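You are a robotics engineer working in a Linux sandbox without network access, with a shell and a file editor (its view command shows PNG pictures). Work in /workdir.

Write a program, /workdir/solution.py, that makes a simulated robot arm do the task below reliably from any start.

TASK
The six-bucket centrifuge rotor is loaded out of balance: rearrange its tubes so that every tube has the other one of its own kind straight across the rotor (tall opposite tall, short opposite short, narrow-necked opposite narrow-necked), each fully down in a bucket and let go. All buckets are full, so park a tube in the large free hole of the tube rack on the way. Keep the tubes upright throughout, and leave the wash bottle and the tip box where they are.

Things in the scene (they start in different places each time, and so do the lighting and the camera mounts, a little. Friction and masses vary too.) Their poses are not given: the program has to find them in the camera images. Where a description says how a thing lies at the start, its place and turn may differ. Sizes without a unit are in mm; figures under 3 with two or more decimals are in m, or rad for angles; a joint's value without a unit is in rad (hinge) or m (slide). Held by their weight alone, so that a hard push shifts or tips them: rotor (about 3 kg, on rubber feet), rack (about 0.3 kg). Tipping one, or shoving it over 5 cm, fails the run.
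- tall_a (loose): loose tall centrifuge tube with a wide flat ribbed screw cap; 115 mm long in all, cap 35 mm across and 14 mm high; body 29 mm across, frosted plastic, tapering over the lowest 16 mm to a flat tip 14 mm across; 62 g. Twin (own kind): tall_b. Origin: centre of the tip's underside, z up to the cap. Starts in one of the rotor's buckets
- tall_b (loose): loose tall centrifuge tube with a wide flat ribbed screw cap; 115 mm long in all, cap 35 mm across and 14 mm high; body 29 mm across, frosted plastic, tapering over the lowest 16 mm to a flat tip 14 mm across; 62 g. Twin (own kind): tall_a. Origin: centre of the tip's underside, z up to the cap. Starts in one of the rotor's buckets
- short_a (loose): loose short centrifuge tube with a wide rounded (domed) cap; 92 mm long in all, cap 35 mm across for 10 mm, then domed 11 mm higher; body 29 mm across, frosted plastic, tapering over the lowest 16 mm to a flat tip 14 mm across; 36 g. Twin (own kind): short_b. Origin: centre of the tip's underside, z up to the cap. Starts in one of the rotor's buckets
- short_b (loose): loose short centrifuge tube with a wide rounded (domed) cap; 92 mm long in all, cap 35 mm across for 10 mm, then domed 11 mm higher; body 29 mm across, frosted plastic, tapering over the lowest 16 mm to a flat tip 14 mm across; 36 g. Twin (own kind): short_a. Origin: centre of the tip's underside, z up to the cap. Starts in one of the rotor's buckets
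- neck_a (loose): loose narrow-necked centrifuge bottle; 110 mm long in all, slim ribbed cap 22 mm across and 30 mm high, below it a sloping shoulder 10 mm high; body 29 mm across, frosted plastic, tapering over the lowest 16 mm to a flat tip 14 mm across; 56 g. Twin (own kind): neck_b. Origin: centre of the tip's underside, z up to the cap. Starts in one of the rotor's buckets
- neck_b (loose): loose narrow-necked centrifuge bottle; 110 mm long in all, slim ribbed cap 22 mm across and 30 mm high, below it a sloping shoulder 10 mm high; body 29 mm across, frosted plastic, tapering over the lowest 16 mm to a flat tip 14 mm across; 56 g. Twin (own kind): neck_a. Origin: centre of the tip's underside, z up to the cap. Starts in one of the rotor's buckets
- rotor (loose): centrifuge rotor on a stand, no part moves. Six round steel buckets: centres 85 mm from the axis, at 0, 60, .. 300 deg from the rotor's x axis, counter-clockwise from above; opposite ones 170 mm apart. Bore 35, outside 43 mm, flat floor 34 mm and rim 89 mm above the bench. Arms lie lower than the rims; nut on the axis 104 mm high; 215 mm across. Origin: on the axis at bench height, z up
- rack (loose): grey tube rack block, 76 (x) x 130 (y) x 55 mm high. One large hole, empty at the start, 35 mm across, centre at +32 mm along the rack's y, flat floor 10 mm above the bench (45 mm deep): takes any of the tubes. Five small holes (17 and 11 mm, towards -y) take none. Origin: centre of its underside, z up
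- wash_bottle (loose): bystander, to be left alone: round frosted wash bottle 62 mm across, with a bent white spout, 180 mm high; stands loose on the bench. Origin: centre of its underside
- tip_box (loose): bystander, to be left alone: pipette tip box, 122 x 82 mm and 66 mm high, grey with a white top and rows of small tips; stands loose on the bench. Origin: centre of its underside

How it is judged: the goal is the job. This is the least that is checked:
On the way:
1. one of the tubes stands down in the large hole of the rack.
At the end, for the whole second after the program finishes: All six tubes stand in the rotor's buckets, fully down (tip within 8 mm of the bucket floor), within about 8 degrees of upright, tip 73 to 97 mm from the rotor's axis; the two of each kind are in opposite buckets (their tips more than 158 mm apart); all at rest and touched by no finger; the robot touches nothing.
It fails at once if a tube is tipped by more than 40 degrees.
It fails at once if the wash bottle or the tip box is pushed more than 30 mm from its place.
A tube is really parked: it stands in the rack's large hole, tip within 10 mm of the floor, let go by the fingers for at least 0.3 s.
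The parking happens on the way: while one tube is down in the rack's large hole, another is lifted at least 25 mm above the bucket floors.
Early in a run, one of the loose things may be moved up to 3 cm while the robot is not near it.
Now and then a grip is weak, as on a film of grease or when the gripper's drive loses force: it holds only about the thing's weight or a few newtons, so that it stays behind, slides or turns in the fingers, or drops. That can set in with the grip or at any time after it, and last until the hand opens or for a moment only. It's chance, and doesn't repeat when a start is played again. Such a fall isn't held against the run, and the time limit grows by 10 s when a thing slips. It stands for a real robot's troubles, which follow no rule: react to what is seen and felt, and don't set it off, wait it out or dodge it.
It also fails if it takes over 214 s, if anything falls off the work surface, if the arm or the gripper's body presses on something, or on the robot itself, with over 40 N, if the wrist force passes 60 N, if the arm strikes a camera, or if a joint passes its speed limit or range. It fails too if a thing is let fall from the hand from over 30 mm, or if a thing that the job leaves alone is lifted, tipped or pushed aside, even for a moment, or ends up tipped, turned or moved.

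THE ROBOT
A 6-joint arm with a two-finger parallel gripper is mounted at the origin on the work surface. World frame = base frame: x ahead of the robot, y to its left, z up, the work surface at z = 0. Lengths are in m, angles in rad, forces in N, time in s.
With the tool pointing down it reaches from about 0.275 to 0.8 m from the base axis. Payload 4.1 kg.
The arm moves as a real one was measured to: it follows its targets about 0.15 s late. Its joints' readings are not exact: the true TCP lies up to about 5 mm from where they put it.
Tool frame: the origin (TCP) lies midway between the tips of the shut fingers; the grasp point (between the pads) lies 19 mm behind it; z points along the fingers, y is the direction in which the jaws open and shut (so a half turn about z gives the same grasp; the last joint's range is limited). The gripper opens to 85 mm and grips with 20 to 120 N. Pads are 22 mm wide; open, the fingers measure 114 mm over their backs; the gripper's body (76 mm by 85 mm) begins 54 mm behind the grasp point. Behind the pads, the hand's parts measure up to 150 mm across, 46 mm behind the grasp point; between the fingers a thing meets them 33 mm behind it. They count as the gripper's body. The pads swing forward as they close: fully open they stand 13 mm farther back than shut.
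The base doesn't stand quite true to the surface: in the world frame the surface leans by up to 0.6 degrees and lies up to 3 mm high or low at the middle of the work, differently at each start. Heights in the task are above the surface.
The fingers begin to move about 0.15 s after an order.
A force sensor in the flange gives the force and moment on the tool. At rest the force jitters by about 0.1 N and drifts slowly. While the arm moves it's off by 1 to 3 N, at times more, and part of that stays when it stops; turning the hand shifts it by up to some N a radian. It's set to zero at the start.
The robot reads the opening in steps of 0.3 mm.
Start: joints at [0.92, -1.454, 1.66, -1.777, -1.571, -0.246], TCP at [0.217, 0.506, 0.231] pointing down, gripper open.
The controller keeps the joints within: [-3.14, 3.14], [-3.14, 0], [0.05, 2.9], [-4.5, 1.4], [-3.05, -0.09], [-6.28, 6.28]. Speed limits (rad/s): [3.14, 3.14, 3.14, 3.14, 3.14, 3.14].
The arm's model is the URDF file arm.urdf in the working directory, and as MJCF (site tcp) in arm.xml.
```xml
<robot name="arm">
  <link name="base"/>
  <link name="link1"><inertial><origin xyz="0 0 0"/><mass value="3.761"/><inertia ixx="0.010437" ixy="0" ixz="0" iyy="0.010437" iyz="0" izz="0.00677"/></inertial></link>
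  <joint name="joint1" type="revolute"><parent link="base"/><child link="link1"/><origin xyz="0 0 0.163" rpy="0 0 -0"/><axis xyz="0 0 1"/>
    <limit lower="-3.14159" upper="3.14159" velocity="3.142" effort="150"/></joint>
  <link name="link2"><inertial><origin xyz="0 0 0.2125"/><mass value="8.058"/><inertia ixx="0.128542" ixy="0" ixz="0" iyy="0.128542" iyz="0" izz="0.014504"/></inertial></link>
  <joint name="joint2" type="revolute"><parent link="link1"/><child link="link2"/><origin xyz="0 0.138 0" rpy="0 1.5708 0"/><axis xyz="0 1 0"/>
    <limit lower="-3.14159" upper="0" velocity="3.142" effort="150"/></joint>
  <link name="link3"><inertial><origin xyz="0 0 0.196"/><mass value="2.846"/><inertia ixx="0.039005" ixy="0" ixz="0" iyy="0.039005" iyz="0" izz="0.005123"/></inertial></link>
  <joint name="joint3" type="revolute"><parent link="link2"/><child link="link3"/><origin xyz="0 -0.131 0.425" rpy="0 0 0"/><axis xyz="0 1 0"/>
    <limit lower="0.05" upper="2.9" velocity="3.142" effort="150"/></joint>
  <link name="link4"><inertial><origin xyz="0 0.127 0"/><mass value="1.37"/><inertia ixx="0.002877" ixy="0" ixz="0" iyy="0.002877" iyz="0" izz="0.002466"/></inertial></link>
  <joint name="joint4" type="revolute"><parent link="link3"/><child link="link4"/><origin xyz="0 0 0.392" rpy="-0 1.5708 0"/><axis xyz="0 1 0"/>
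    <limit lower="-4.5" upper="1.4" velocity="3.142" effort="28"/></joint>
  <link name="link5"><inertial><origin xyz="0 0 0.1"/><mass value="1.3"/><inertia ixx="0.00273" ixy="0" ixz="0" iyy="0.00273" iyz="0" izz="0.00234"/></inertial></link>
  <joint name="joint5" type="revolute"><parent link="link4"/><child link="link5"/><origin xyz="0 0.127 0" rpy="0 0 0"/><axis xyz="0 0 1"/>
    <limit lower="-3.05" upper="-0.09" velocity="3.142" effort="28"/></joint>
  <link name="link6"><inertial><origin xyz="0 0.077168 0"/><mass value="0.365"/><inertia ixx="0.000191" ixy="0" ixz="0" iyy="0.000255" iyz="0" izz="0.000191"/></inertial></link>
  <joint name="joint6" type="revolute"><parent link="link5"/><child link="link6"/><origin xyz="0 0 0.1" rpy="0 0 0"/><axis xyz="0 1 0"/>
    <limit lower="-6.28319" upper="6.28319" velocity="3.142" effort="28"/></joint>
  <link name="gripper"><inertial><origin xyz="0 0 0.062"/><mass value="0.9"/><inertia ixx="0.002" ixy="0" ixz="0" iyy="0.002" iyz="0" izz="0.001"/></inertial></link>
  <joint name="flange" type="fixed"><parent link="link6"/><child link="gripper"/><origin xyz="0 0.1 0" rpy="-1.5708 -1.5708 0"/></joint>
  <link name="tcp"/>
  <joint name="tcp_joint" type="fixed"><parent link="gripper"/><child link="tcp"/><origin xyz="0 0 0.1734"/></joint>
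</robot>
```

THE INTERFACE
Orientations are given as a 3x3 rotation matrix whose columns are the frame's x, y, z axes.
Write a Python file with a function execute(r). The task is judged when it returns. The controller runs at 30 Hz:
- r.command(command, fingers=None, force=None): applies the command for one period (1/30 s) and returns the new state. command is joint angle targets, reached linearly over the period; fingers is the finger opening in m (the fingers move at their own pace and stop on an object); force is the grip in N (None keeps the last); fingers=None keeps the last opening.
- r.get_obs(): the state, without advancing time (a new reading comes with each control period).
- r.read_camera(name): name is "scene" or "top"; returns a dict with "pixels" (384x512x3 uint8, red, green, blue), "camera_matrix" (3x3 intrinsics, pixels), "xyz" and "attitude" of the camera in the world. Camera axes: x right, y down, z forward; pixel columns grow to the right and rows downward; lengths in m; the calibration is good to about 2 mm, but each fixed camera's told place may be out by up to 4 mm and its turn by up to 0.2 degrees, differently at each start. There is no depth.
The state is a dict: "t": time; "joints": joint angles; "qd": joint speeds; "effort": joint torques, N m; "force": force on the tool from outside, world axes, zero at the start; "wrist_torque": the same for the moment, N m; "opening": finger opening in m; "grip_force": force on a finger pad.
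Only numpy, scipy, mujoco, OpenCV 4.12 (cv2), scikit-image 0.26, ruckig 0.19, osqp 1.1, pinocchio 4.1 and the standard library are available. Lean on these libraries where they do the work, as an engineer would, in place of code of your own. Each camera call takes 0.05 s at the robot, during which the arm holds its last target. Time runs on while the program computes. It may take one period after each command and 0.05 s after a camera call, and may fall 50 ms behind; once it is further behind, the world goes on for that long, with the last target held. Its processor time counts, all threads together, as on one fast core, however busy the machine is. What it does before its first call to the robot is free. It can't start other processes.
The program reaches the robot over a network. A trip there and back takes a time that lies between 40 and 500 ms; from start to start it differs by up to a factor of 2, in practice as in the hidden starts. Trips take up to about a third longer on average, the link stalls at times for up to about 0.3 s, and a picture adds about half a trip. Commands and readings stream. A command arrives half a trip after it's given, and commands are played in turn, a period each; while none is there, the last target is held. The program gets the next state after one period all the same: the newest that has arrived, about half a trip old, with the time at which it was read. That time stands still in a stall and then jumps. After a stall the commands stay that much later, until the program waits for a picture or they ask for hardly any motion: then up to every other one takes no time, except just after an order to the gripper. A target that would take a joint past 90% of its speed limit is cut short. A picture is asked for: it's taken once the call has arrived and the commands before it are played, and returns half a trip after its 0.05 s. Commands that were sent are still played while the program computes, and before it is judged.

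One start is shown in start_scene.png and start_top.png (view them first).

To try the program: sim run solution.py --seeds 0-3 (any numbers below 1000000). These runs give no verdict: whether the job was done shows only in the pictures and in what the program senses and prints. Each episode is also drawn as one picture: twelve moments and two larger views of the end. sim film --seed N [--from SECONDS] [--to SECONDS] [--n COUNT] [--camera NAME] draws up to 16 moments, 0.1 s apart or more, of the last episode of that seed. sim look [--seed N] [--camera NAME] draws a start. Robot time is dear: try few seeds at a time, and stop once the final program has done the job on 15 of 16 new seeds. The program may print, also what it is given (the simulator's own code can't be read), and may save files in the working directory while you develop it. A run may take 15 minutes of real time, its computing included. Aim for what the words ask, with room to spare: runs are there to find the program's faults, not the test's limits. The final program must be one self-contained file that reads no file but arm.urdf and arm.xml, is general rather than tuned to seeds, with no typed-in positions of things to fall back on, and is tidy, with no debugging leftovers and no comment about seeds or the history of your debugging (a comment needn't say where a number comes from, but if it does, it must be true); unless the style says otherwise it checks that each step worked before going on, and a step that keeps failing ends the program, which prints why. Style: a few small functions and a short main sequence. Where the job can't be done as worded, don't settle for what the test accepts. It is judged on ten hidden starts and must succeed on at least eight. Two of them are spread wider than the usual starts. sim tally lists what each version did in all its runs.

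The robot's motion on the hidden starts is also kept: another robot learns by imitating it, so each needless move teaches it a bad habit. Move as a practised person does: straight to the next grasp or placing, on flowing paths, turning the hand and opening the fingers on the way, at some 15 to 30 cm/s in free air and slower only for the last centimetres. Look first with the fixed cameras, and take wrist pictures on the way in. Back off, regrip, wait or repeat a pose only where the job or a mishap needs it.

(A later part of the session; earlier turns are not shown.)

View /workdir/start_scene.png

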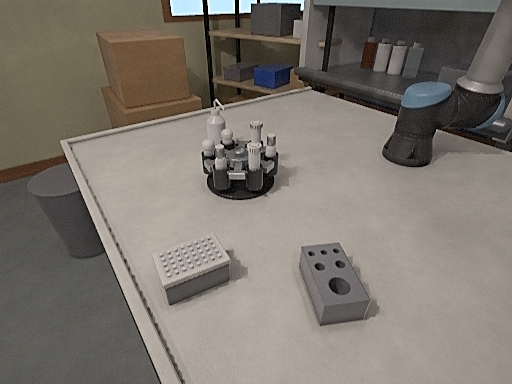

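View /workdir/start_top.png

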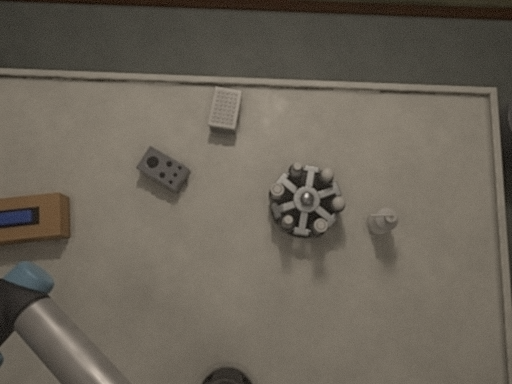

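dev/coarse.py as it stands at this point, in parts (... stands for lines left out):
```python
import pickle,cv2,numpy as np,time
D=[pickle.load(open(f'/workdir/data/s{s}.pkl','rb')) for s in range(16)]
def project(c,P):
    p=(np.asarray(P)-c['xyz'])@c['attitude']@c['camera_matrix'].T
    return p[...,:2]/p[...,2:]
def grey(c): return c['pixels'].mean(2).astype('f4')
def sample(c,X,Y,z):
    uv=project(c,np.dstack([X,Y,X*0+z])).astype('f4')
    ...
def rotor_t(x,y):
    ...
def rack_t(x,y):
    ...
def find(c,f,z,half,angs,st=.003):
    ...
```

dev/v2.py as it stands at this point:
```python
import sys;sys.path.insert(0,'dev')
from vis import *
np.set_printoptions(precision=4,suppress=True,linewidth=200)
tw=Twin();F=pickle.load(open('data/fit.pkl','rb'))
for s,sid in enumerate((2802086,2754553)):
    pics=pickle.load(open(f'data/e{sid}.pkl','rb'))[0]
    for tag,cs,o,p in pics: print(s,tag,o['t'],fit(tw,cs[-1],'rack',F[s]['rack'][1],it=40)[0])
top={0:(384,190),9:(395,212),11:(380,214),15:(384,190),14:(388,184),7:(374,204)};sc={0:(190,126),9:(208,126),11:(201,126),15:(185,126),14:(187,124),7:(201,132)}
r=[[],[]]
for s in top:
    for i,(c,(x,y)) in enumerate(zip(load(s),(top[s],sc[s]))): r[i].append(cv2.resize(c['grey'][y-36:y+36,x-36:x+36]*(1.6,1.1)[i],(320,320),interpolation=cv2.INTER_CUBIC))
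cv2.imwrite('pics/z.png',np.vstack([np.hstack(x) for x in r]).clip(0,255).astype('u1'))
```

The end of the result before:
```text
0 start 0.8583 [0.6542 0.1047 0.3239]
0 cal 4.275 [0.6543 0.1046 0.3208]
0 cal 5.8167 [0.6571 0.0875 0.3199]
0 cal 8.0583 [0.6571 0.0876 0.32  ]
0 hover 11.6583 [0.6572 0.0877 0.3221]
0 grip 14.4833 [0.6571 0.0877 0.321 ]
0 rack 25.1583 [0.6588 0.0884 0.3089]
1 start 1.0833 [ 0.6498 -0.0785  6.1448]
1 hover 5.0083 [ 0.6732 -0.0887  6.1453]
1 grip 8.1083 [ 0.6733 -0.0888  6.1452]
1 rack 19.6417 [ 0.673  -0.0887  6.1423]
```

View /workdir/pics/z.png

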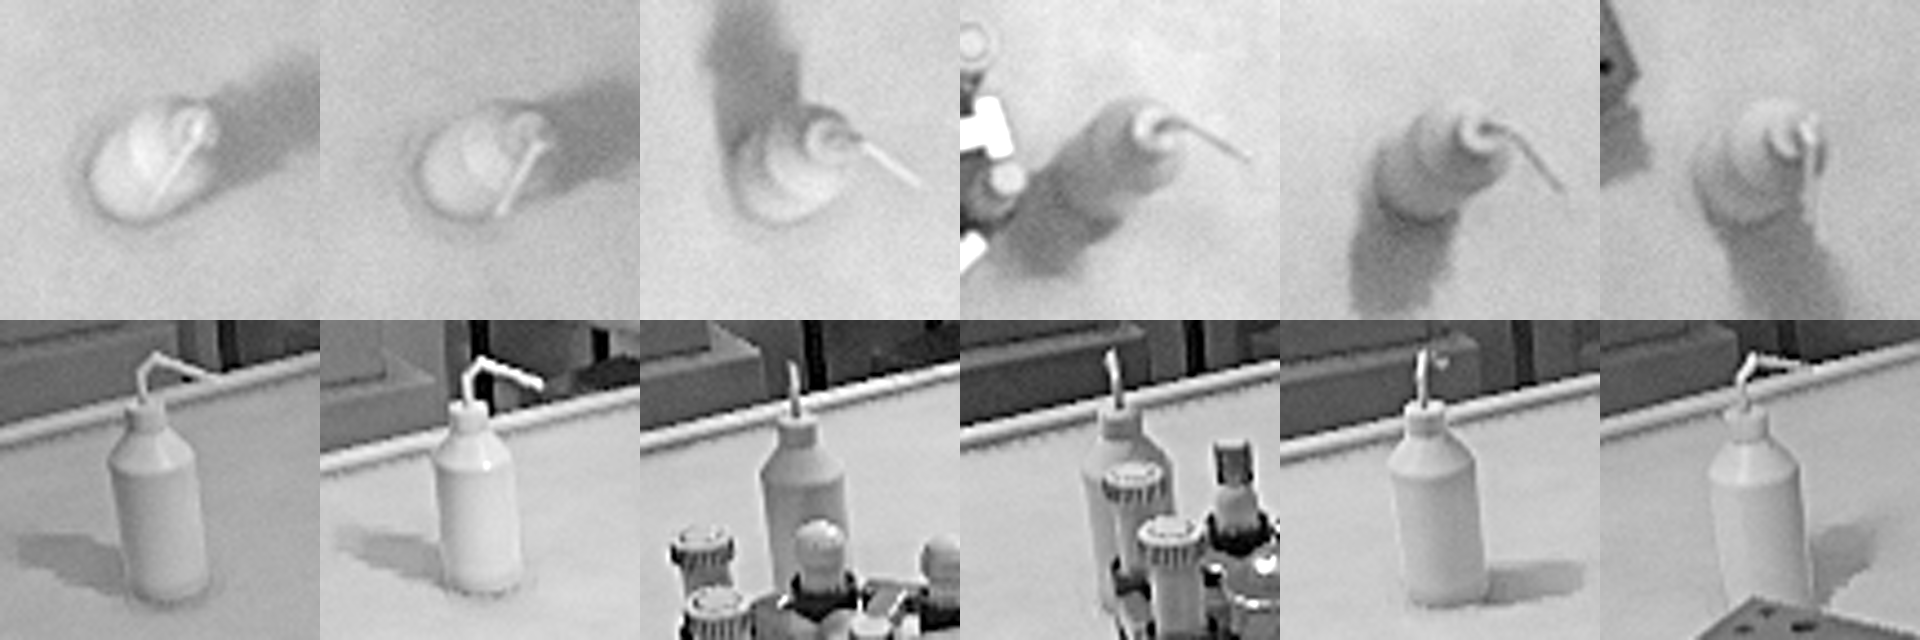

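```bash
cd /workdir; cat > solution.py <<'E'
"""Balance a six-bucket centrifuge rotor, parking one tube in the rack on the way.

The things are found by ray-casting a simple model of them and fitting it to the pictures.
The hand is fitted in the same way, which ties both cameras to the arm's own coordinates.
A pose is (x, y, z, yaw); the hand's yaw is the direction in which its jaws open.
Slots 0 to 5 are the rotor's buckets and slot 6 is the rack's large hole.
"""
from collections import namedtuple
from itertools import permutations

import cv2
import mujoco
import numpy as np
from scipy.ndimage import convolve1d
from scipy.optimize import least_squares, linear_sum_assignment
from scipy.spatial.transform import Rotation

Kind = namedtuple("Kind", "cap grasp")  # cap diameter; height of the TCP above the tip when held
KINDS = {"tall": Kind(0.035, 0.087), "short": Kind(0.035, 0.062), "neck": Kind(0.022, 0.082)}
PARK = 6
RATE = 30
FAST, NEAR, SLOW, TOUCH = 0.27, 0.14, 0.07, 0.03  # m/s
GRIP = 20.0
CLEAR = 0.188  # fingertips and a carried tube's tip travel at this height, above everything
SPOUT_REACH = 0.065
WRIST_CAP = 0.325  # height above the TCP of the blue cap on the tool axis
BULK = {"rotor": (0.075, 0.14), "rack": (0.05, 0.09), "hand": (0.07, 0.11)}  # centre height, radius
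TONES = {"bench": 150, "base": 25, "arm": 140, "nut": 120, "bucket": 30, "tube": 150, "cap": 150,
         "ribs": 150, "rack": 80, "hole": 25, "hand": 30, "pad": 120, "wrist": 120}  # rough greys
GRID = 0.003
BENCH = np.dstack(np.meshgrid(np.arange(0.15, 0.93, GRID), np.arange(-0.65, 0.65, GRID), 0.0))
UP = np.array([0.0, 0.0, 1.0])


class Failure(Exception):
    """A step that cannot be made to work."""


def heading(angle):
    return np.array([np.cos(angle), np.sin(angle), 0.0])


def unit(vectors):
    return vectors / (np.linalg.norm(vectors, axis=-1, keepdims=True) + 1e-12)


# ---------------------------------------------------------------- shapes

def geom(shape, tone, size, pos, euler=(0, 0, 0)):
    size, pos, euler = (" ".join(map(str, v)) for v in (size, pos, euler))
    return (f'<geom type="{shape}" user="{list(TONES).index(tone)}" size="{size}" pos="{pos}" '
            f'euler="{euler}"/>')


def cylinder(tone, radius, low, high, xy=(0, 0)):
    return geom("cylinder", tone, (radius, (high - low) / 2), (*xy[:2], (low + high) / 2))


def rotor_shape():
    xml = (cylinder("base", 0.098, 0.001, 0.016) + cylinder("base", 0.02, 0.016, 0.075)
           + cylinder("arm", 0.037, 0.075, 0.084) + geom("sphere", "nut", [0.022], 0.082 * UP))
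    for angle in np.radians(range(0, 360, 60)):
        arm = angle + np.pi / 6
        xml += cylinder("bucket", 0.0215, 0.032, 0.089, 0.085 * heading(angle))
        for radius, size in ((0.055, (0.035, 0.01, 0.007)), (0.0903, (0.009, 0.021, 0.007))):
            xml += geom("box", "arm", size, radius * heading(arm) + 0.073 * UP, arm * UP)
    return xml


def rack_shape():
    holes = [(0.0175, 0, 0.032)] + [(0.0085, x, -0.0115) for x in (-0.019, 0.019)]
    holes += [(0.0055, x, -0.0437) for x in (-0.024, 0, 0.024)]
    return (geom("box", "rack", (0.038, 0.065, 0.0275), 0.0275 * UP)
            + "".join(cylinder("hole", radius, 0.05, 0.0551, xy) for radius, *xy in holes))


def tube_shape(kind):
    xml = (cylinder("tube", 0.007, 0, 0.016) + cylinder("tube", 0.0145, 0.016, 0.071)
           + geom("ellipsoid", "tube", (0.0145, 0.0145, 0.022), 0.022 * UP))
    if kind == "tall":
        return xml + cylinder("tube", 0.0145, 0.071, 0.101) + cylinder("cap", 0.0175, 0.101, 0.115)
    if kind == "short":
        return (xml + cylinder("tube", 0.0175, 0.071, 0.081)
                + geom("ellipsoid", "tube", (0.0175, 0.0175, 0.011), 0.081 * UP))
    return (xml + geom("ellipsoid", "tube", (0.0145, 0.0145, 0.012), 0.07 * UP)
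            + cylinder("ribs", 0.011, 0.08, 0.11))


def hand_shape(opening):
    """The gripper pointing down, TCP at the origin, jaws along x. Its linkage is in x + iz."""
    x = opening / 2 + 0.0075
    knuckle = complex(x, 0.1017 - np.sqrt(0.0575 ** 2 - (x - 0.0132) ** 2))
    inner, outer = 0.0132 + 0.1017j, 0.0306 + 0.1077j
    elbow = outer + (0.0315 + 0.0038j) * (knuckle - inner) / (0.037 - 0.044j)
    heel = knuckle + 0.018 + 0.0065j
    links = [("hand", inner, knuckle, 0.006, 0.0195), ("hand", outer, elbow, 0.007, 0.011),
             ("hand", elbow, heel, 0.0055, 0.0135), ("hand", heel, knuckle, 0.007, 0.0135),
             ("hand", knuckle, knuckle - 0.0445j, 0.004, 0.011),
             ("pad", knuckle - 0.0057 - 0.007j, knuckle - 0.0057 - 0.0445j, 0.0018, 0.011)]
    xml = (cylinder("hand", 0.0375, 0.112, 0.1734) + cylinder("wrist", 0.039, 0.1734, WRIST_CAP)
           + geom("box", "hand", (0.02, 0.016, 0.02), 0.093 * UP)
           + geom("box", "hand", (0.038, 0.018, 0.012), 0.11 * UP))
    for tone, a, b, thick, wide in links:
        mid = (a + b) / 2
        for side in (1, -1):
            xml += geom("box", tone, (abs(b - a) / 2, wide, thick), (side * mid.real, 0, mid.imag),
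                        (0, -side * np.angle(b - a), 0))
    return xml


class World:
    """What the program believes: the things' poses and the tubes' places. It can be ray-cast."""

    def __init__(self):
        self.pose = {}
        self.slots = ["short"] * 6 + [None]
        self.opening = 0.085
        self.held, self.hang = None, 0.0  # kind in the hand; depth of its tip below the TCP
        self.contents = None

    def floor(self, slot):
        """Centre of a slot's floor."""
        pose = self.pose["rack" if slot == PARK else "rotor"]
        return pose[:3] + self.offset(slot, pose[3])

    @staticmethod
    def offset(slot, yaw=0.0):
        if slot == PARK:
            return 0.032 * heading(yaw + np.pi / 2) + 0.010 * UP
        return 0.085 * heading(yaw + slot * np.pi / 3) + 0.034 * UP

    def build(self):
        shapes = {"rotor": rotor_shape(), "rack": rack_shape(), "hand": hand_shape(self.opening)}
        tubes = [("rack" if slot == PARK else "rotor", kind, self.offset(slot))
                 for slot, kind in enumerate(self.slots)] + [("hand", self.held, -self.hang * UP)]
        for name, kind, (x, y, z) in tubes:
            if kind:
                shapes[name] += f'<frame pos="{x} {y} {z}">{tube_shape(kind)}</frame>'
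        xml = "".join(f'<body mocap="true">{shapes[name]}</body>' for name in BULK)
        self.model = mujoco.MjModel.from_xml_string(f"<mujoco><worldbody>{xml}</worldbody></mujoco>")
        self.data = mujoco.MjData(self.model)

    def cast(self, eye, rays):
        """For an image of rays: the tone index, thing's name, normal and point that each hits."""
        contents = (*self.slots, self.opening, self.held, self.hang)
        if contents != self.contents:
            self.contents = contents
            self.build()
        for i, name in enumerate(BULK):
            *self.data.mocap_pos[i], yaw = self.pose.get(name, (0, 0, -99, 0))
            self.data.mocap_quat[i] = np.cos(yaw / 2), 0, 0, np.sin(yaw / 2)
        mujoco.mj_kinematics(self.model, self.data)
        rays, size = unit(rays), rays.shape[:2]
        hit, distance, normal = np.zeros(size, np.int32), np.zeros(size), np.zeros(rays.shape)
        mujoco.mj_multiRay(self.model, self.data, eye, rays.ravel(), None, True, -1, hit.ravel(),
                           distance.ravel(), normal.ravel(), hit.size, 5.0)
        tone = np.r_[self.model.geom_user[:, 0], 0].astype(int)[hit]
        thing = np.array(["", *BULK])[np.r_[self.model.geom_bodyid, 0][hit]]
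        return tone, thing, normal, eye + rays * distance[..., None]


# ---------------------------------------------------------------- pictures

def blur(image, sigma):
    return cv2.GaussianBlur(image.astype(np.float32), (0, 0), sigma)


def detail(grey):
    """Contrast with the lighting and the soft shadows taken out."""
    return blur(np.log(grey + 5.0), 0.8) - blur(np.log(grey + 5.0), 4.0)


class Camera:
    """A fixed camera: its latest picture, and its mount as told and as corrected."""

    def __init__(self, r, name):
        self.r, self.name = r, name
        self.told = self.look()
        self.correct(np.zeros(3), np.zeros(3))

    def look(self):
        shot = self.r.read_camera(self.name)
        self.pixels = shot["pixels"].astype(np.float32)
        self.grey = self.pixels.mean(axis=2)
        return shot

    def correct(self, shift, turn):
        self.eye = self.told["xyz"] + shift
        self.axes = Rotation.from_rotvec(turn).as_matrix() @ self.told["attitude"]
        self.matrix = self.axes @ np.transpose(self.told["camera_matrix"])

    def project(self, points):
        image = (points - self.eye) @ self.matrix
        return image[..., :2] / image[..., 2:]

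    def rays(self, u, v):
        return np.stack([u, v, np.ones_like(u)], axis=-1) @ np.linalg.inv(self.matrix)

    def sample(self, image, points):
        return cv2.remap(image, self.project(points).astype(np.float32), None, cv2.INTER_LINEAR,
                         borderMode=cv2.BORDER_REPLICATE)

    def window(self, centre, radius):
        """The rows and columns that show a ball."""
        corners = centre + np.outer([-radius, radius], self.axes[:, 0] + self.axes[:, 1])
        size = np.array(self.grey.shape[::-1])
        low, high = self.project(corners).astype(int)
        low, high = np.clip(low, 0, size - 4), np.clip(high, 4, size)
        return np.s_[low[1]:high[1], low[0]:high[0]]


def centre(world, name):
    return world.pose[name][:3] + BULK[name][0] * UP


def render(world, cam, window, fine=1):
    """The model shaded to match the picture: its misfit, its greys, and the things and points."""
    seen = cam.grey[window]
    large = cv2.resize(seen, None, fx=fine, fy=fine)
    v, u = (np.indices(large.shape) + 0.5) / fine - 0.5
    tone, thing, normal, points = world.cast(cam.eye,
                                             cam.rays(u + window[1].start, v + window[0].start))
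    drawn = blur(large * (tone == 0), 4 * fine) / (blur(tone == 0, 4 * fine) + 1e-6)
    for index in np.unique(tone[tone > 0]):
        part = tone == index
        n, grey = normal[part] - normal[part].mean(axis=0), large[part]
        drawn[part] = grey.mean() + n @ np.linalg.solve(n.T @ n + np.eye(3), n.T @ grey)
    drawn = blur(cv2.resize(drawn, seen.shape[::-1], interpolation=cv2.INTER_AREA), 1.0)
    return blur(seen, 0.8) - drawn, drawn, thing[::fine, ::fine], points[::fine, ::fine]


def misfit(world, cam, window, fine=1):
    return np.log(np.mean(render(world, cam, window, fine)[0] ** 2) + 1.0)


def fit(world, cam, name):
    """Refine a pose on one picture (robust Gauss-Newton): on the bench, or across the view."""
    moves = np.c_[cam.axes.T[:2], [0, 0]] if name == "hand" else np.diag([1, 1, 0, 12])[[0, 1, 3]]
    window = cam.window(centre(world, name), BULK[name][1])
    fine = 2 if cam.grey[window].size < 8000 else 1
    for _ in range(12):
        error, drawn, thing, points = render(world, cam, window, fine)
        cover = blur(thing == name, 1.5)
        near = (cover > 0.03) & (blur((thing != name) & (thing != ""), 1.5) < 0.1)
        if near.sum() < 50:
            return
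        points = blur(points * (thing == name)[..., None], 1.5)[near] / cover[near, None]
        slope = np.dstack(np.gradient(drawn)[::-1])[near]
        swirl = np.cross(UP, points - world.pose[name][:3])
        flows = [cam.project(points + 0.001 * (move[:3] + move[3] * swirl)) for move in moves]
        jacobian = np.sum((cam.project(points) - flows) * slope, axis=2).T
        weight = 1 / np.hypot(error[near], 3 * np.median(abs(error[near])) + 0.1)
        step = np.linalg.lstsq(jacobian * weight[:, None], error[near] * weight, rcond=None)[0]
        world.pose[name] = world.pose[name] + 0.0013 * step @ moves
        if abs(step).max() < 0.12:
            return


def templates(name, height, radius, angles):
    """Overhead views of a thing, one for each yaw."""
    world, span = World(), GRID * np.arange(-round(radius / GRID), round(radius / GRID) + 1)
    views = {}
    for yaw in np.radians(angles):
        world.pose[name] = (0, 0, 0, yaw)
        tone = world.cast(3 * UP, np.dstack(np.meshgrid(span, span, height - 3)))[0]
        view = detail(np.array(list(TONES.values()))[tone])
        views[yaw] = view / np.linalg.norm(view)
    return height, views


def search(cam, name, height, views):
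    """Rough pose of a thing anywhere on the bench."""
    image = detail(cam.sample(cam.grey, BENCH + height * UP))
    side = len(views[0])
    inner = np.s_[side // 2:-(side // 2), side // 2:-(side // 2)]
    energy = side * np.sqrt(cv2.blur(image ** 2, (side, side)) + 0.001)[inner]
    found = []
    for yaw, view in views.items():
        _, score, _, (j, i) = cv2.minMaxLoc(cv2.matchTemplate(image, view, cv2.TM_CCORR) / energy)
        found.append((score, *BENCH[inner][i, j], yaw))
    if max(found)[0] < 0.35:
        raise Failure(f"the {name} is not to be seen")
    return np.array(max(found)[1:])


def slot_misfits(world, cams, slot, kinds):
    """How badly each of the kinds, standing in the slot, would explain the pictures."""
    before, costs = world.slots[slot], []
    for world.slots[slot] in kinds:
        costs.append(sum(misfit(world, cam, cam.window(world.floor(slot) + 0.09 * UP, 0.034), 2)
                         for cam in cams))
    world.slots[slot] = before
    return costs


def identify(world, cams):
    """The kind of tube in each bucket, two of each."""
    costs = [slot_misfits(world, cams, slot, KINDS) for slot in range(6)]
    return [list(KINDS)[i // 2] for i in linear_sum_assignment(np.repeat(costs, 2, axis=1))[1]]


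def find_bottle(world, cams):
    """Where the wash bottle's outline agrees best with the edges in the pictures."""
    spots = BENCH[::2, ::2].reshape(-1, 3) + world.pose["rotor"][2] * UP
    for name in ("rotor", "rack"):
        spots = spots[np.linalg.norm(spots - world.pose[name][:3], axis=1) > BULK[name][1] - 0.02]
    profile = [(z, 0.031, 0) for z in np.arange(0.015, 0.1, 0.016)]
    profile += [(0.111, 0.026, -0.8), (0.12, 0.019, -0.8), (0.138, 0.014, 0)]
    rings = [(z * UP + radius * heading(a), heading(a + np.pi / 2))
             for z, radius in ((0.003, 0.031), (0.105, 0.031), (0.147, 0.014))
             for a in np.radians(range(0, 360, 45))]
    score = 0
    for cam in cams:
        dv, du = np.gradient(blur(cam.grey, 0.8))
        edge = np.dstack([dv ** 2 - du ** 2, -2 * du * dv]) / (du ** 2 + dv ** 2 + 2)[..., None]
        edge = blur(edge, 0.6)  # direction of the edge as a doubled angle, of any contrast
        across = unit(np.cross(UP, spots - cam.eye))
        sides = [(z * UP + s * radius * across, UP + s * taper * across)
                 for z, radius, taper in profile for s in (1, -1)]
        for offset, tangent in rings if cam.name == "top" else sides:
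            u, v = (cam.project(spots + offset + 0.01 * tangent) - cam.project(spots + offset)).T
            cos, sin = cam.sample(edge, (spots + offset)[None])[0].T
            score += (cos * (u * u - v * v) + 2 * sin * u * v) / (u * u + v * v + 1e-9)
    return spots[np.argmax(score)]


def find_wrist_cap(cam, expected):
    """Pixel at the centre of the round blue wrist cap, or None."""
    window = cam.window(expected, 0.07)
    red, _, blue = cv2.split(blur(cam.pixels[window], 0.7))
    tint = (blue - red) / (blue + red + 10)
    level = (np.percentile(tint, 90) + np.percentile(tint, 30)) / 2
    centres = cv2.connectedComponentsWithStats((tint > level).astype(np.uint8))
    for stats, pixel in zip(centres[2][1:], centres[3][1:] + (window[1].start, window[0].start)):
        if 0.12 < stats[4] / tint.size < 0.35 and np.linalg.norm(pixel - cam.project(expected)) < 10:
            return pixel
    return None


class Eyes:
    """Keeps the world up to date from the two cameras."""

    def __init__(self, r, world):
        models = {"rotor": templates("rotor", 0.08, 0.115, range(0, 60, 5)),
                  "rack": templates("rack", 0.055, 0.085, range(0, 360, 8))}
        self.world, self.sightings = world, {}
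        self.cams = self.top, self.scene = Camera(r, "top"), Camera(r, "scene")
        for name, model in models.items():
            world.pose[name] = search(self.top, name, *model)
        for _ in range(2):
            for cam in self.cams:
                for name in models:
                    fit(world, cam, name)
                    self.sightings[cam, name] = cam.project(centre(world, name)), None, 0.3
            self.calibrate()
            world.slots[:6] = identify(world, self.cams)
        self.bottle = find_bottle(world, self.cams)
        self.patches = {name: self.patch(name) for name in models}

    def calibrate(self):
        """Solve for the camera mounts, the bench's plane and the things that best fit all sightings."""
        things = [self.world.pose["rotor"], self.world.pose["rack"]]
        start = np.array(things)[:, :2]
        spread = np.r_[np.tile([0.0023] * 3 + [0.002] * 3, 2), [0.0025] * 3, 0.0018, 0.005, 0.005]

        def residuals(x):
            mounts, base, plane = np.split(x[:18] * spread, [12, 15])
            for cam, (shift, turn) in zip(self.cams, mounts.reshape(2, 2, 3)):
                cam.correct(shift + base, turn)
            for pose, xy in zip(things, start + 0.003 * x[18:].reshape(2, 2)):
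                pose[:3] = *xy, base[2] + plane @ np.r_[1, xy - start.mean(axis=0)]
            errors = [(cam.project(centre(self.world, name) if point is None else point) - pixel) / noise
                      for (cam, name), (pixel, point, noise) in self.sightings.items()]
            return np.concatenate([x[:18], *errors])

        return least_squares(residuals, np.zeros(22), method="lm", ftol=1e-4, xtol=1e-4)

    def find_hand(self, arm):
        """Tie the cameras to the arm's coordinates by finding the hand in both."""
        self.top.look()
        cap = arm.measured()[:3] + WRIST_CAP * UP
        pixel = find_wrist_cap(self.top, cap)
        if pixel is not None:
            self.sightings[self.top, "hand"] = pixel, cap, 0.7
        self.look(arm)
        point = centre(self.world, "hand")
        fit(self.world, self.scene, "hand")
        if np.linalg.norm(centre(self.world, "hand") - point) < 0.015:
            self.sightings[self.scene, "hand"] = self.scene.project(centre(self.world, "hand")), point, 0.3
        self.calibrate()
        self.world.pose["hand"] = arm.measured()

    def look(self, arm):
        self.scene.look()
        self.world.pose["hand"], self.world.opening = arm.measured(), arm.state["opening"]

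    def patch(self, name):
        """A thing's looks in the scene picture, and the pixel of its centre in that cut-out."""
        point = centre(self.world, name)
        window = self.scene.window(point, BULK[name][1])
        mask = blur(render(self.world, self.scene, window)[2] == name, 1.5) > 0.1
        return (np.tanh(5 * detail(self.scene.grey))[window] * mask,
                self.scene.project(point) - (window[1].start, window[0].start))

    def track(self, name):
        """Follow a thing that has been shifted since it was last seen."""
        world, cam = self.world, self.scene
        (patch, anchor), before, point = self.patches[name], world.pose[name], centre(world, name)
        window = cam.window(point, BULK[name][1] + 0.02)
        cost = misfit(world, cam, window)
        match = cv2.filter2D(np.tanh(5 * detail(cam.grey)), -1, patch, anchor=np.rint(anchor).astype(int))
        span = np.arange(-0.04, 0.041, 0.002)
        shifts = np.dstack(np.meshgrid(span, span, 0.0))
        best = cv2.minMaxLoc(cam.sample(match, point + shifts))[3]
        world.pose[name] = before + np.r_[shifts[best[::-1]], 0]
        fit(world, cam, name)
        moved = np.linalg.norm((world.pose[name] - before) * (1, 1, 1, 0.06))
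        if moved > 0.0025 and misfit(world, cam, window) < cost:
            print(f"the {name} has moved {1000 * moved:.0f} mm")
        else:
            world.pose[name] = before


# ---------------------------------------------------------------- arm

class Arm:
    """Smooth Cartesian moves with the tool pointing down."""

    def __init__(self, r):
        self.r = r
        self.model = mujoco.MjModel.from_xml_path("arm.xml")
        self.data = mujoco.MjData(self.model)
        self.joints = np.array(self.state["joints"])
        self.target = self.measured()
        self.yaw = self.target[3]

    @property
    def state(self):
        return self.r.get_obs()

    def forward(self, joints):
        self.data.qpos[:] = joints
        mujoco.mj_kinematics(self.model, self.data)
        mujoco.mj_comPos(self.model, self.data)
        return self.data.site("tcp").xpos, self.data.site("tcp").xmat.reshape(3, 3)

    def measured(self):
        point, axes = self.forward(self.state["joints"])
        return np.r_[point, np.arctan2(axes[1, 1], axes[0, 1])]

    def step(self, pose, fingers=None):
        goal = np.c_[heading(pose[3] + np.pi / 2), heading(pose[3]), -UP]
        jacobian = np.zeros((6, 6))
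        for _ in range(3):
            point, axes = self.forward(self.joints)
            mujoco.mj_jacSite(self.model, self.data, jacobian[:3], jacobian[3:], 0)
            error = np.r_[pose[:3] - point, Rotation.from_matrix(goal @ axes.T).as_rotvec()]
            self.joints = self.joints + np.linalg.solve(jacobian, error)
        if np.linalg.norm(error) > 0.001:
            raise Failure(f"{pose[:3].round(3)} is out of reach")
        self.target = pose
        self.r.command(self.joints, fingers, GRIP)

    def wait(self, seconds, fingers=None, until=lambda: False):
        for _ in range(round(seconds * RATE)):
            self.step(self.target, fingers)
            if until():
                return True
        return False

    def move(self, legs, fingers=None, until=lambda: False):
        """Flow through (point, speed) legs, rounding the corners. True if `until` stopped it."""
        points = np.array([self.target[:3]] + [point for point, _ in legs])
        lengths = np.linalg.norm(np.diff(points, axis=0), axis=1)
        times = np.r_[0, np.cumsum(lengths / [speed for _, speed in legs] + 1e-6)]
        ticks = np.arange(-0.2, times[-1] + 0.25, 1 / RATE)
        yaws = np.interp(ticks, [0, 0.8 * times[-1]], [self.target[3], self.yaw])
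        path = np.column_stack([np.interp(ticks, times, axis) for axis in points.T] + [yaws])
        path = convolve1d(path, np.hanning(15) / np.hanning(15).sum(), axis=0, mode="nearest")
        for pose in path:
            stride = pose - self.target
            self.step(pose, fingers)
            if until():
                for share in np.linspace(1, 0, 2 + int(np.linalg.norm(stride[:3]) / 0.0015))[1:]:
                    self.step(self.target + share * stride)
                return True
        return False


# ---------------------------------------------------------------- the job

def plan(world, eyes, start):
    """The shortest list of (from, to) moves that balances the rotor, and one hand yaw for all.

    The jaws are set across the scene camera's view, unless the bottle's spout needs the room.
    """
    sight = world.pose["rotor"][:3] - eyes.scene.eye
    across = start[3] + (np.arctan2(sight[1], sight[0]) - start[3]) % np.pi - np.pi / 2
    options = []
    for cycle in [*permutations(range(6), 2), *permutations(range(6), 3)]:
        moves, slots = list(zip([*cycle, PARK], [PARK, *cycle])), list(world.slots)
        for source, goal in moves:
            slots[goal] = slots[source]
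        if slots[:3] != slots[3:6]:
            continue
        stops = np.array([world.floor(slot) for move in moves for slot in move])
        length = np.linalg.norm(np.diff([start[:3], *stops], axis=0), axis=1).sum()
        for yaw in across + np.radians(range(-40, 61, 5)):
            local = abs((eyes.bottle - stops) @ np.c_[heading(yaw), heading(yaw + np.pi / 2)])
            room = np.linalg.norm(np.maximum(local - (0.07, 0.025), 0), axis=1).min() - SPOUT_REACH
            cost = len(moves) + length + (yaw - across) ** 2 + 2000 * max(0.035 - room, 0) ** 2
            options.append((cost, moves, yaw))
    return min(options)[1:]


def depth(slot):
    return 0.045 if slot == PARK else 0.055


def holder(slot):
    return "rack" if slot == PARK else "rotor"


def arch(start, end, hang=0.0):
    """Legs that rise from start, cross above everything and come straight down on end."""
    gap = (end - start) * (1, 1, 0)
    if np.linalg.norm(gap) < 0.01:
        return [(end, NEAR)]
    bevel = unit(gap) * min(0.025, np.linalg.norm(gap) / 2)
    top = CLEAR + hang
    leave, arrive = (np.r_[point[:2], max(point[2], top - 0.03)] for point in (start, end))
    return [(np.minimum(start + 0.03 * UP, leave), NEAR), (leave, FAST),
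            (np.r_[start[:2], max(top, start[2])] + bevel, FAST), (np.r_[end[:2], top] - bevel, FAST),
            (arrive, FAST), (np.minimum(end + 0.025 * UP, arrive), FAST), (end, NEAR)]


def holding(arm, kind):
    return abs(arm.state["opening"] - KINDS[kind].cap) < 0.004


def pick(arm, eyes, world, slot):
    """Grip the tube that stands in a slot."""
    kind = world.slots[slot]
    cap, grasp = KINDS[kind]
    arm.move(arch(arm.target[:3], world.floor(slot) + grasp * UP), cap + 0.022)
    arm.wait(2.0, 0.0, until=lambda: arm.state["grip_force"] > GRIP / 2)
    world.slots[slot], world.held, world.hang = None, kind, grasp
    return holding(arm, kind)


def place(arm, eyes, world, slot):
    kind = world.held
    hover = world.floor(slot) + (depth(slot) + 0.03 + world.hang) * UP
    if arm.move(arch(arm.target[:3], hover, world.hang), until=lambda: not holding(arm, kind)):
        raise Failure("lost")
    arm.wait(0.1)
    eyes.look(arm)
    eyes.track(holder(slot))
    seat = world.floor(slot) + world.hang * UP
    rest = arm.state["force"][2]
    if arm.move([(seat + (depth(slot) + 0.012) * UP, NEAR), (seat + 0.004 * UP, SLOW), (seat, TOUCH)],
                until=lambda: arm.state["force"][2] > rest + 6):
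        raise Failure("blocked")
    arm.wait(0.3, KINDS[kind].cap + 0.022)
    world.slots[slot], world.held = kind, None
    eyes.look(arm)
    eyes.track("rotor")
    eyes.track("rack")


def execute(r):
    cv2.setNumThreads(1)
    world = World()
    try:
        eyes = Eyes(r, world)
        arm = Arm(r)
        moves, arm.yaw = plan(world, eyes, arm.target)
        print("buckets hold", world.slots[:6], "- moves:", moves)
        first = moves[0][0]
        arm.move([(np.r_[world.floor(first)[:2], CLEAR - 0.01], FAST)], KINDS[world.slots[first]].cap + 0.022)
        arm.wait(0.1)
        eyes.find_hand(arm)
        eyes.track("rotor")
        eyes.track("rack")
        for source, goal in moves:
            if not pick(arm, eyes, world, source):
                raise Failure("missed")
            place(arm, eyes, world, goal)
        arm.move([(np.r_[arm.target[:2], CLEAR + 0.03], FAST)])
        eyes.look(arm)
        print(identify(world, [eyes.scene]), world.slots)
    except Failure as failure:
        print("stopped:", failure)
E
cat > dev/off.py <<'E'
import sys,pickle,time;sys.path.insert(0,'.')
from solution import *
np.set_printoptions(precision=3,suppress=True,linewidth=200);cv2.setNumThreads(1)
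class R:
    def __init__(s,d):s.d=d
    def read_camera(s,n):
        if n=='top':s.t=time.process_time()
        return s.d[n][0]
ims=[]
for s in range(16):
    r=R(pickle.load(open(f'data/s{s}.pkl','rb')));w=World();e=Eyes(r,w);p=plan(w,e,np.array([.217,.506,.231,-.4]))
    print(s,''.join(k[0] for k in w.slots[:6]),w.pose['rotor'],w.pose['rack'],e.bottle[:2],p[0],round(p[1],2),round(time.process_time()-r.t,2),round(e.calibrate().cost*2,1))
    ims.append(np.vstack([cv2.resize(c.grey[c.window(e.bottle+.08*UP,.11)],(120,120)) for c in e.cams]))
cv2.imwrite('pics/z.png',np.hstack(ims).astype('u1'))
E
OMP_NUM_THREADS=1 python dev/off.py
```

View /workdir/pics/z.png

```text
0 snttsn [ 0.515 -0.074  0.002  0.11 ] [0.659 0.109 0.002 0.324] [ 0.546 -0.434] [(2, 6), (1, 2), (0, 1), (6, 0)] -0.71 1.26 5.3
Traceback (most recent call last):
  File "/workdir/dev/off.py", line 11, in <module>
    r=R(pickle.load(open(f'data/s{s}.pkl','rb')));w=World();e=Eyes(r,w);p=plan(w,e,np.array([.217,.506,.231,-.4]))
                                                              ~~~~^^^^^
  File "/workdir/solution.py", line 349, in __init__
    world.pose[name] = search(self.top, name, *model)
                       ~~~~~~^^^^^^^^^^^^^^^^^^^^^^^^
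  File "/workdir/solution.py", line 282, in search
    raise Failure(f"the {name} is not to be seen")
solution.Failure: the rotor is not to be seen
```

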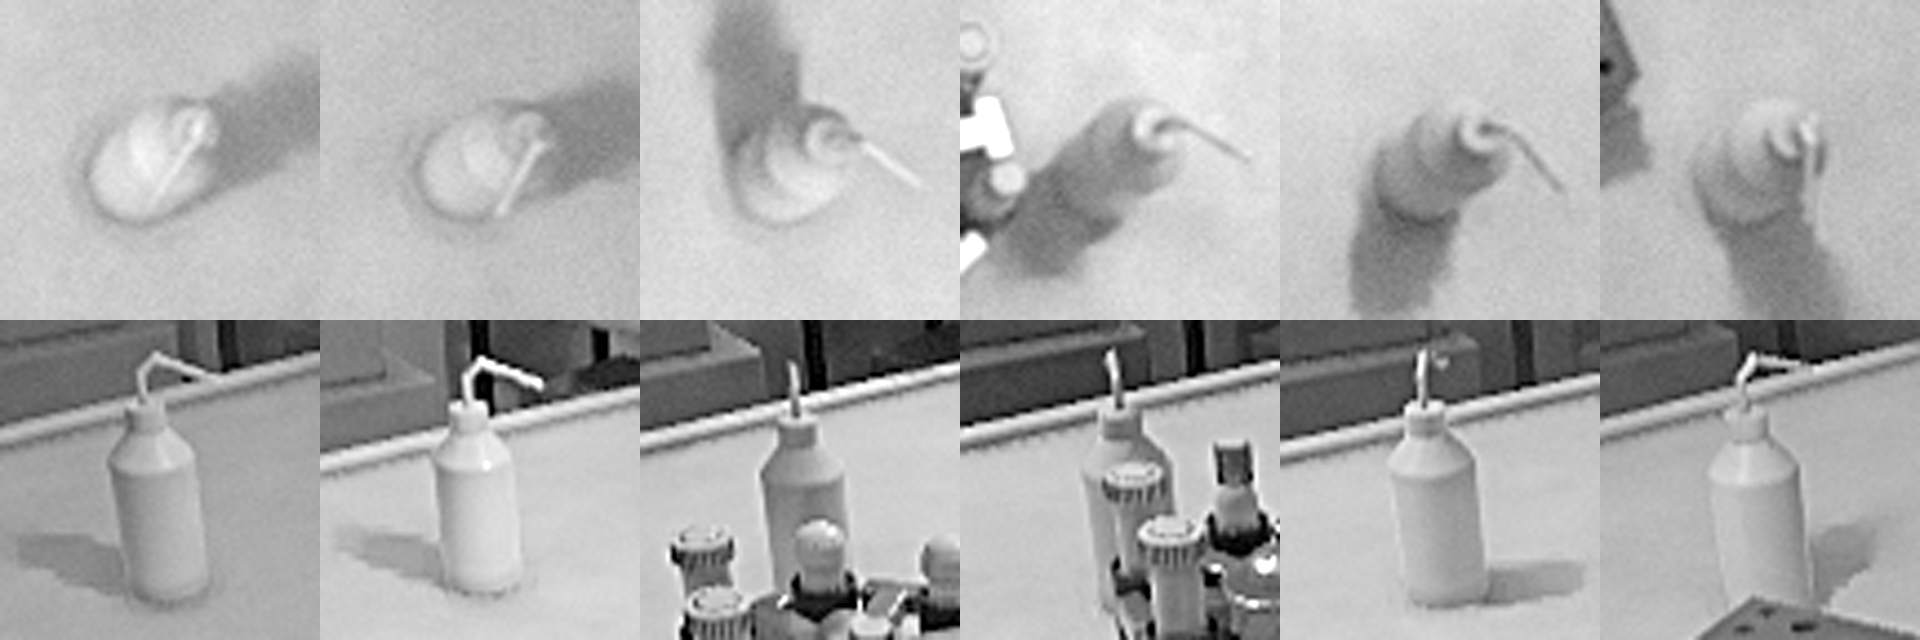

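```bash
cd /workdir; cat > dev/t.py <<'E'
import sys;sys.path.insert(0,'.')
from solution import *
w=World();w.pose['rotor']=(0,0,0,.3);s=np.arange(-.11,.11,.003);rays=np.dstack(np.meshgrid(s,s,.08-3))
t=w.cast(3*UP,rays)[0]
w.data.mocap_pos[0]=0;w.data.mocap_quat[0]=np.cos(.15),0,0,np.sin(.15);mujoco.mj_kinematics(w.model,w.data);g=np.zeros(1,'i4')
print((t>0).sum(),sum(0<mujoco.mj_ray(w.model,w.data,3*UP,v,None,1,-1,g)<5 for v in unit(rays).reshape(-1,3)),np.bincount(t.ravel()))
E
python dev/t.py
python - <<'E'
s=open('/workdir/solution.py').read()
a=s.index("        for i, name in enumerate(BULK):\n            *self");b=s.index("        tone = np.r_[self.model.geom_user")
s=s[:a]+'''        rays, size = unit(rays), rays.shape[:2]
        # mj_multiRay misses geoms near the z axis, so the view is turned to lie along x.
        turn = Rotation.align_vectors([1, 0, 0], rays[0, 0] + rays[-1, -1])[0]
        poses = np.array([self.pose.get(name, (0, 0, 99, 0)) for name in BULK])
        self.data.mocap_pos = turn.apply(poses[:, :3] - eye)
        self.data.mocap_quat = np.roll((turn * Rotation.from_rotvec(poses[:, 3:] * UP)).as_quat(), 1, 1)
        mujoco.mj_kinematics(self.model, self.data)
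        hit, distance, normal = np.zeros(size, np.int32), np.zeros(size), np.zeros(rays.shape)
        mujoco.mj_multiRay(self.model, self.data, np.zeros(3), (rays @ turn.as_matrix().T).ravel(), None,
                           True, -1, hit.ravel(), distance.ravel(), normal.ravel(), hit.size, 5.0)
'''+s[b:]
open('/workdir/solution.py','w').write(s)
E
python dev/t.py; OMP_NUM_THREADS=1 python dev/off.py
```

View /workdir/pics/z.png

```text
3578 3578 [1898  886 1528  164  344  656]
3578 3578 [1898  886 1528  164  344  656]
0 snttsn [ 0.515 -0.074  0.002  0.11 ] [0.659 0.109 0.002 0.324] [ 0.546 -0.434] [(2, 6), (1, 2), (0, 1), (6, 0)] -0.71 1.09 5.3
Traceback (most recent call last):
  File "/workdir/dev/off.py", line 11, in <module>
    r=R(pickle.load(open(f'data/s{s}.pkl','rb')));w=World();e=Eyes(r,w);p=plan(w,e,np.array([.217,.506,.231,-.4]))
                                                              ~~~~^^^^^
  File "/workdir/solution.py", line 351, in __init__
    world.pose[name] = search(self.top, name, *model)
                       ~~~~~~^^^^^^^^^^^^^^^^^^^^^^^^
  File "/workdir/solution.py", line 284, in search
    raise Failure(f"the {name} is not to be seen")
solution.Failure: the rotor is not to be seen
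```

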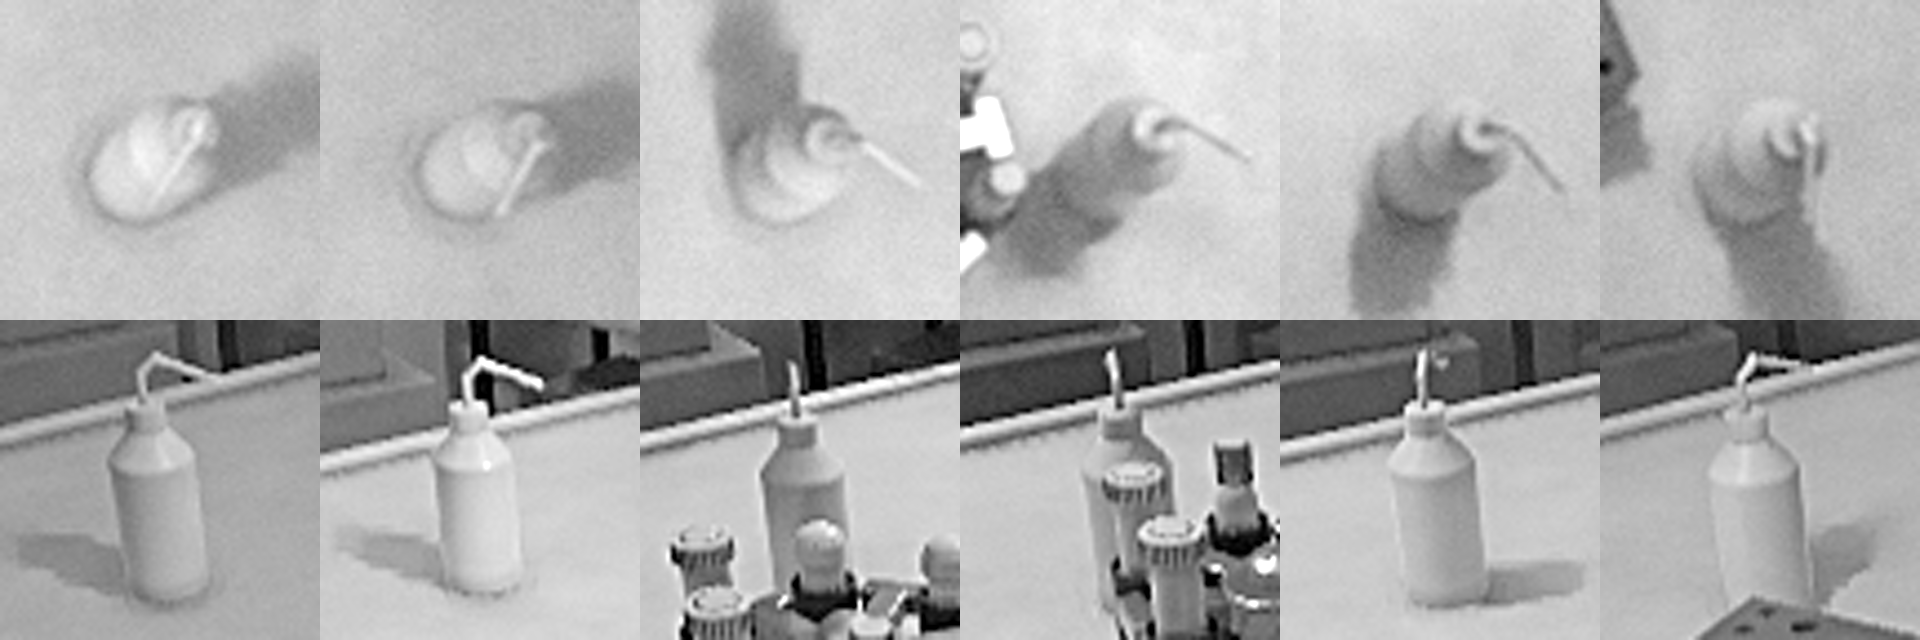

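```bash
cd /workdir; python - <<'E'
s=open('/workdir/solution.py').read()
a=s.index("        rays, size = unit(rays)");b=s.index("        tone = np.r_[self.model.geom_user")
s=s[:a]+'''        for i, name in enumerate(BULK):
            *self.data.mocap_pos[i], yaw = self.pose.get(name, (0, 0, -99, 0))
            self.data.mocap_quat[i] = np.cos(yaw / 2), 0, 0, np.sin(yaw / 2)
        mujoco.mj_kinematics(self.model, self.data)
        rays, size = unit(rays), rays.shape[:2]
        hit, distance, normal = np.zeros(size, np.int32), np.zeros(size), np.zeros(rays.shape)
        mujoco.mj_multiRay(self.model, self.data, eye, rays.ravel(), None, True, -1, hit.ravel(),
                           distance.ravel(), normal.ravel(), hit.size, 5.0)
'''+s[b:]
s=s.replace('''from_xml_string(f"<mujoco><worldbody>{xml}</worldbody></mujoco>")''','''from_xml_string(
            f'<mujoco><compiler angle="radian"/><worldbody>{xml}</worldbody></mujoco>')''')
open('/workdir/solution.py','w').write(s)
E
rm pics/z.png; OMP_NUM_THREADS=1 python dev/off.py
```

View /workdir/pics/z.png

```text
0 snttsn [ 0.516 -0.074  0.002  0.109] [0.659 0.109 0.002 0.324] [ 0.546 -0.434] [(2, 6), (1, 2), (0, 1), (6, 0)] -0.71 1.19 5.5
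1 ntssnt [0.561 0.206 0.    0.722] [ 0.646 -0.078 -0.001  6.149] [ 0.522 -0.368] [(3, 6), (4, 3), (5, 4), (6, 5)] -1.12 0.93 6.5
2 tnnsst [ 0.518 -0.155 -0.001  0.587] [ 0.481  0.055 -0.     5.662] [ 0.546 -0.38 ] [(1, 6), (3, 1), (5, 3), (6, 5)] -0.65 0.86 4.0
3 tnnsst [ 0.636  0.05  -0.     0.514] [ 0.52  -0.171 -0.001  5.804] [ 0.492 -0.398] [(1, 6), (3, 1), (5, 3), (6, 5)] -0.72 0.88 3.6
4 tntssn [ 0.516 -0.215  0.002  0.514] [0.666 0.115 0.001 5.819] [ 0.546 -0.41 ] [(2, 6), (1, 2), (3, 1), (6, 3)] -0.59 0.71 3.9
5 tsnnts [0.546 0.143 0.002 0.752] [ 0.671 -0.165 -0.001  5.648] [ 0.51  -0.386] [(3, 6), (4, 3), (5, 4), (6, 5)] -1.0 0.82 6.0
6 sttnns [ 0.619 -0.089  0.     0.263] [0.516 0.097 0.    6.042] [ 0.576 -0.422] [(2, 6), (0, 2), (4, 0), (6, 4)] -0.57 0.75 0.4
7 tsnnts [0.613 0.074 0.002 0.369] [ 0.598 -0.231 -0.     0.45 ] [ 0.54  -0.386] [(3, 6), (4, 3), (5, 4), (6, 5)] -0.77 0.9 4.9
8 ttsnsn [ 0.561 -0.064 -0.     0.765] [ 0.596  0.157 -0.001  6.104] [ 0.516 -0.422] [(1, 6), (2, 1), (3, 2), (6, 3)] -0.7 0.72 2.4
9 tsnnts [0.608 0.2   0.001 0.696] [ 0.514 -0.096 -0.     0.584] [ 0.486 -0.458] [(3, 6), (4, 3), (5, 4), (6, 5)] -1.0 0.85 2.8
10 tnnsst [ 0.583 -0.147 -0.     0.94 ] [ 0.635  0.247 -0.     0.48 ] [ 0.546 -0.398] [(2, 6), (0, 2), (4, 0), (6, 4)] -0.56 0.68 0.1
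11 tnnsst [ 0.593 -0.189 -0.     0.183] [ 0.465  0.293 -0.002  5.76 ] [ 0.504 -0.404] [(2, 6), (0, 2), (4, 0), (6, 4)] -0.48 0.68 3.2
12 tssntn [0.615 0.16  0.    0.076] [ 0.562 -0.107 -0.     5.741] [ 0.546 -0.398] [(3, 6), (4, 3), (2, 4), (6, 2)] -0.89 0.75 0.3
13 tssntn [0.572 0.238 0.001 0.595] [ 0.605 -0.024  0.     5.579] [ 0.546 -0.41 ] [(3, 6), (4, 3), (2, 4), (6, 2)] -1.16 0.91 8.6
14 nntsts [ 0.525  0.193 -0.     0.166] [ 0.634 -0.037 -0.001  0.297] [ 0.564 -0.446] [(0, 6), (5, 0), (4, 5), (6, 4)] -1.12 0.85 0.8
15 tsnsnt [ 0.544 -0.245 -0.002  0.284] [ 0.553  0.242 -0.     6.068] [ 0.558 -0.416] [(1, 6), (2, 1), (0, 2), (6, 0)] -0.55 0.73 5.1
```

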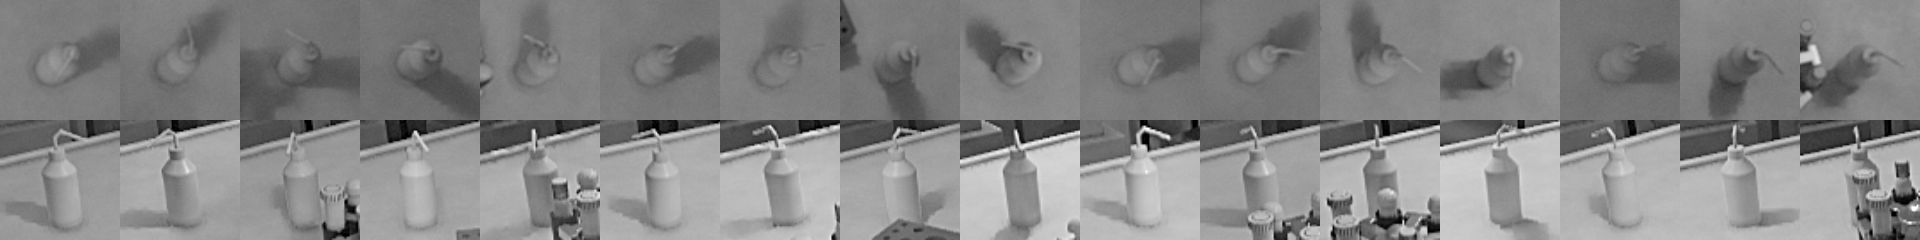

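```bash
cd /workdir; mkdir -p logs; cat > dev/wrap.py <<'E'

import pickle as _p
class _R:
    def __init__(s,r):s.r=r;s.ev=[]
    def get_obs(s):return s.r.get_obs()
    def command(s,q,f=None,F=None):
        o=s.r.command(q,f,F);s.ev.append(('cmd',np.array(q),f,o));return o
    def read_camera(s,n):
        c=s.r.read_camera(n);s.ev.append(('cam',n,c,s.r.get_obs()));return c
_execute=execute
def execute(r):
    w=_R(r)
    try:_execute(w)
    finally:
        i=int(w.ev[0][2]['xyz'][0]*1e7);print('id',i);_p.dump(w.ev,open(f'/workdir/logs/{i}.pkl','wb'))
E
cat > dev/run.sh <<'E'
cd /workdir; cat solution.py $2 dev/wrap.py > dev/logged.py; sim run dev/logged.py --seeds $1 | tee dev/out.txt | sed 's/(forces smoothed.*limit)//' | grep -v -E "printed:|^    id "
python - <<'P'
import re,os
for s,i in re.findall(r'seed (\d+):.*?\n    id (\d+)',open('dev/out.txt').read(),re.S): os.replace(f'logs/{i}.pkl',f'logs/s{s}.pkl')
P
E
bash dev/run.sh 0-3
```

```text
seed 0: ran (37.28 s, 1.35 s of it while the program computed)
  peaks : {'wrist_N': 51.51, 'joint_speed': 0.22}
    buckets hold ['short', 'neck', 'tall', 'tall', 'short', 'neck'] - moves: [(2, 6), (1, 2), (0, 1), (6, 0)]
    the rack has moved 17 mm
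    ['tall', 'short', 'neck', 'tall', 'short', 'neck'] ['tall', 'short', 'neck', 'tall', 'short', 'neck', None]
seed 1: ran (41.43 s, 1.76 s of it while the program computed)
  peaks : {'wrist_N': 7.17, 'joint_speed': 0.25}
    buckets hold ['neck', 'tall', 'short', 'short', 'neck', 'tall'] - moves: [(3, 6), (4, 3), (5, 4), (6, 5)]
    the rack has moved 26 mm
    ['neck', 'tall', 'short', 'neck', 'tall', 'short'] ['neck', 'tall', 'short', 'neck', 'tall', 'short', None]
seed 2: ran (42.39 s, 1.44 s of it while the program computed)
  peaks : {'wrist_N': 15.16, 'joint_speed': 0.22}
    buckets hold ['tall', 'neck', 'neck', 'short', 'short', 'tall'] - moves: [(1, 6), (3, 1), (5, 3), (6, 5)]
    the rack has moved 18 mm
    ['tall', 'short', 'neck', 'tall', 'short', 'neck'] ['tall', 'short', 'neck', 'tall', 'short', 'neck', None]
seed 3: ran (42.52 s, 1.98 s of it while the program computed)
  peaks : {'wrist_N': 15.38, 'joint_speed': 0.28}
    buckets hold ['tall', 'neck', 'neck', 'short', 'short', 'tall'] - moves: [(1, 6), (3, 1), (5, 3), (6, 5)]
    the rack has moved 23 mm
    ['tall', 'short', 'neck', 'tall', 'short', 'neck'] ['tall', 'short', 'neck', 'tall', 'short', 'neck', None]
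seed 0 drawn, picture: /workdir/pics/film_22_0.png
seed 1 drawn, picture: /workdir/pics/film_22_1.png
seed 2 drawn, picture: /workdir/pics/film_22_2.png
seed 3 drawn, picture: /workdir/pics/film_22_3.png
4 run
```

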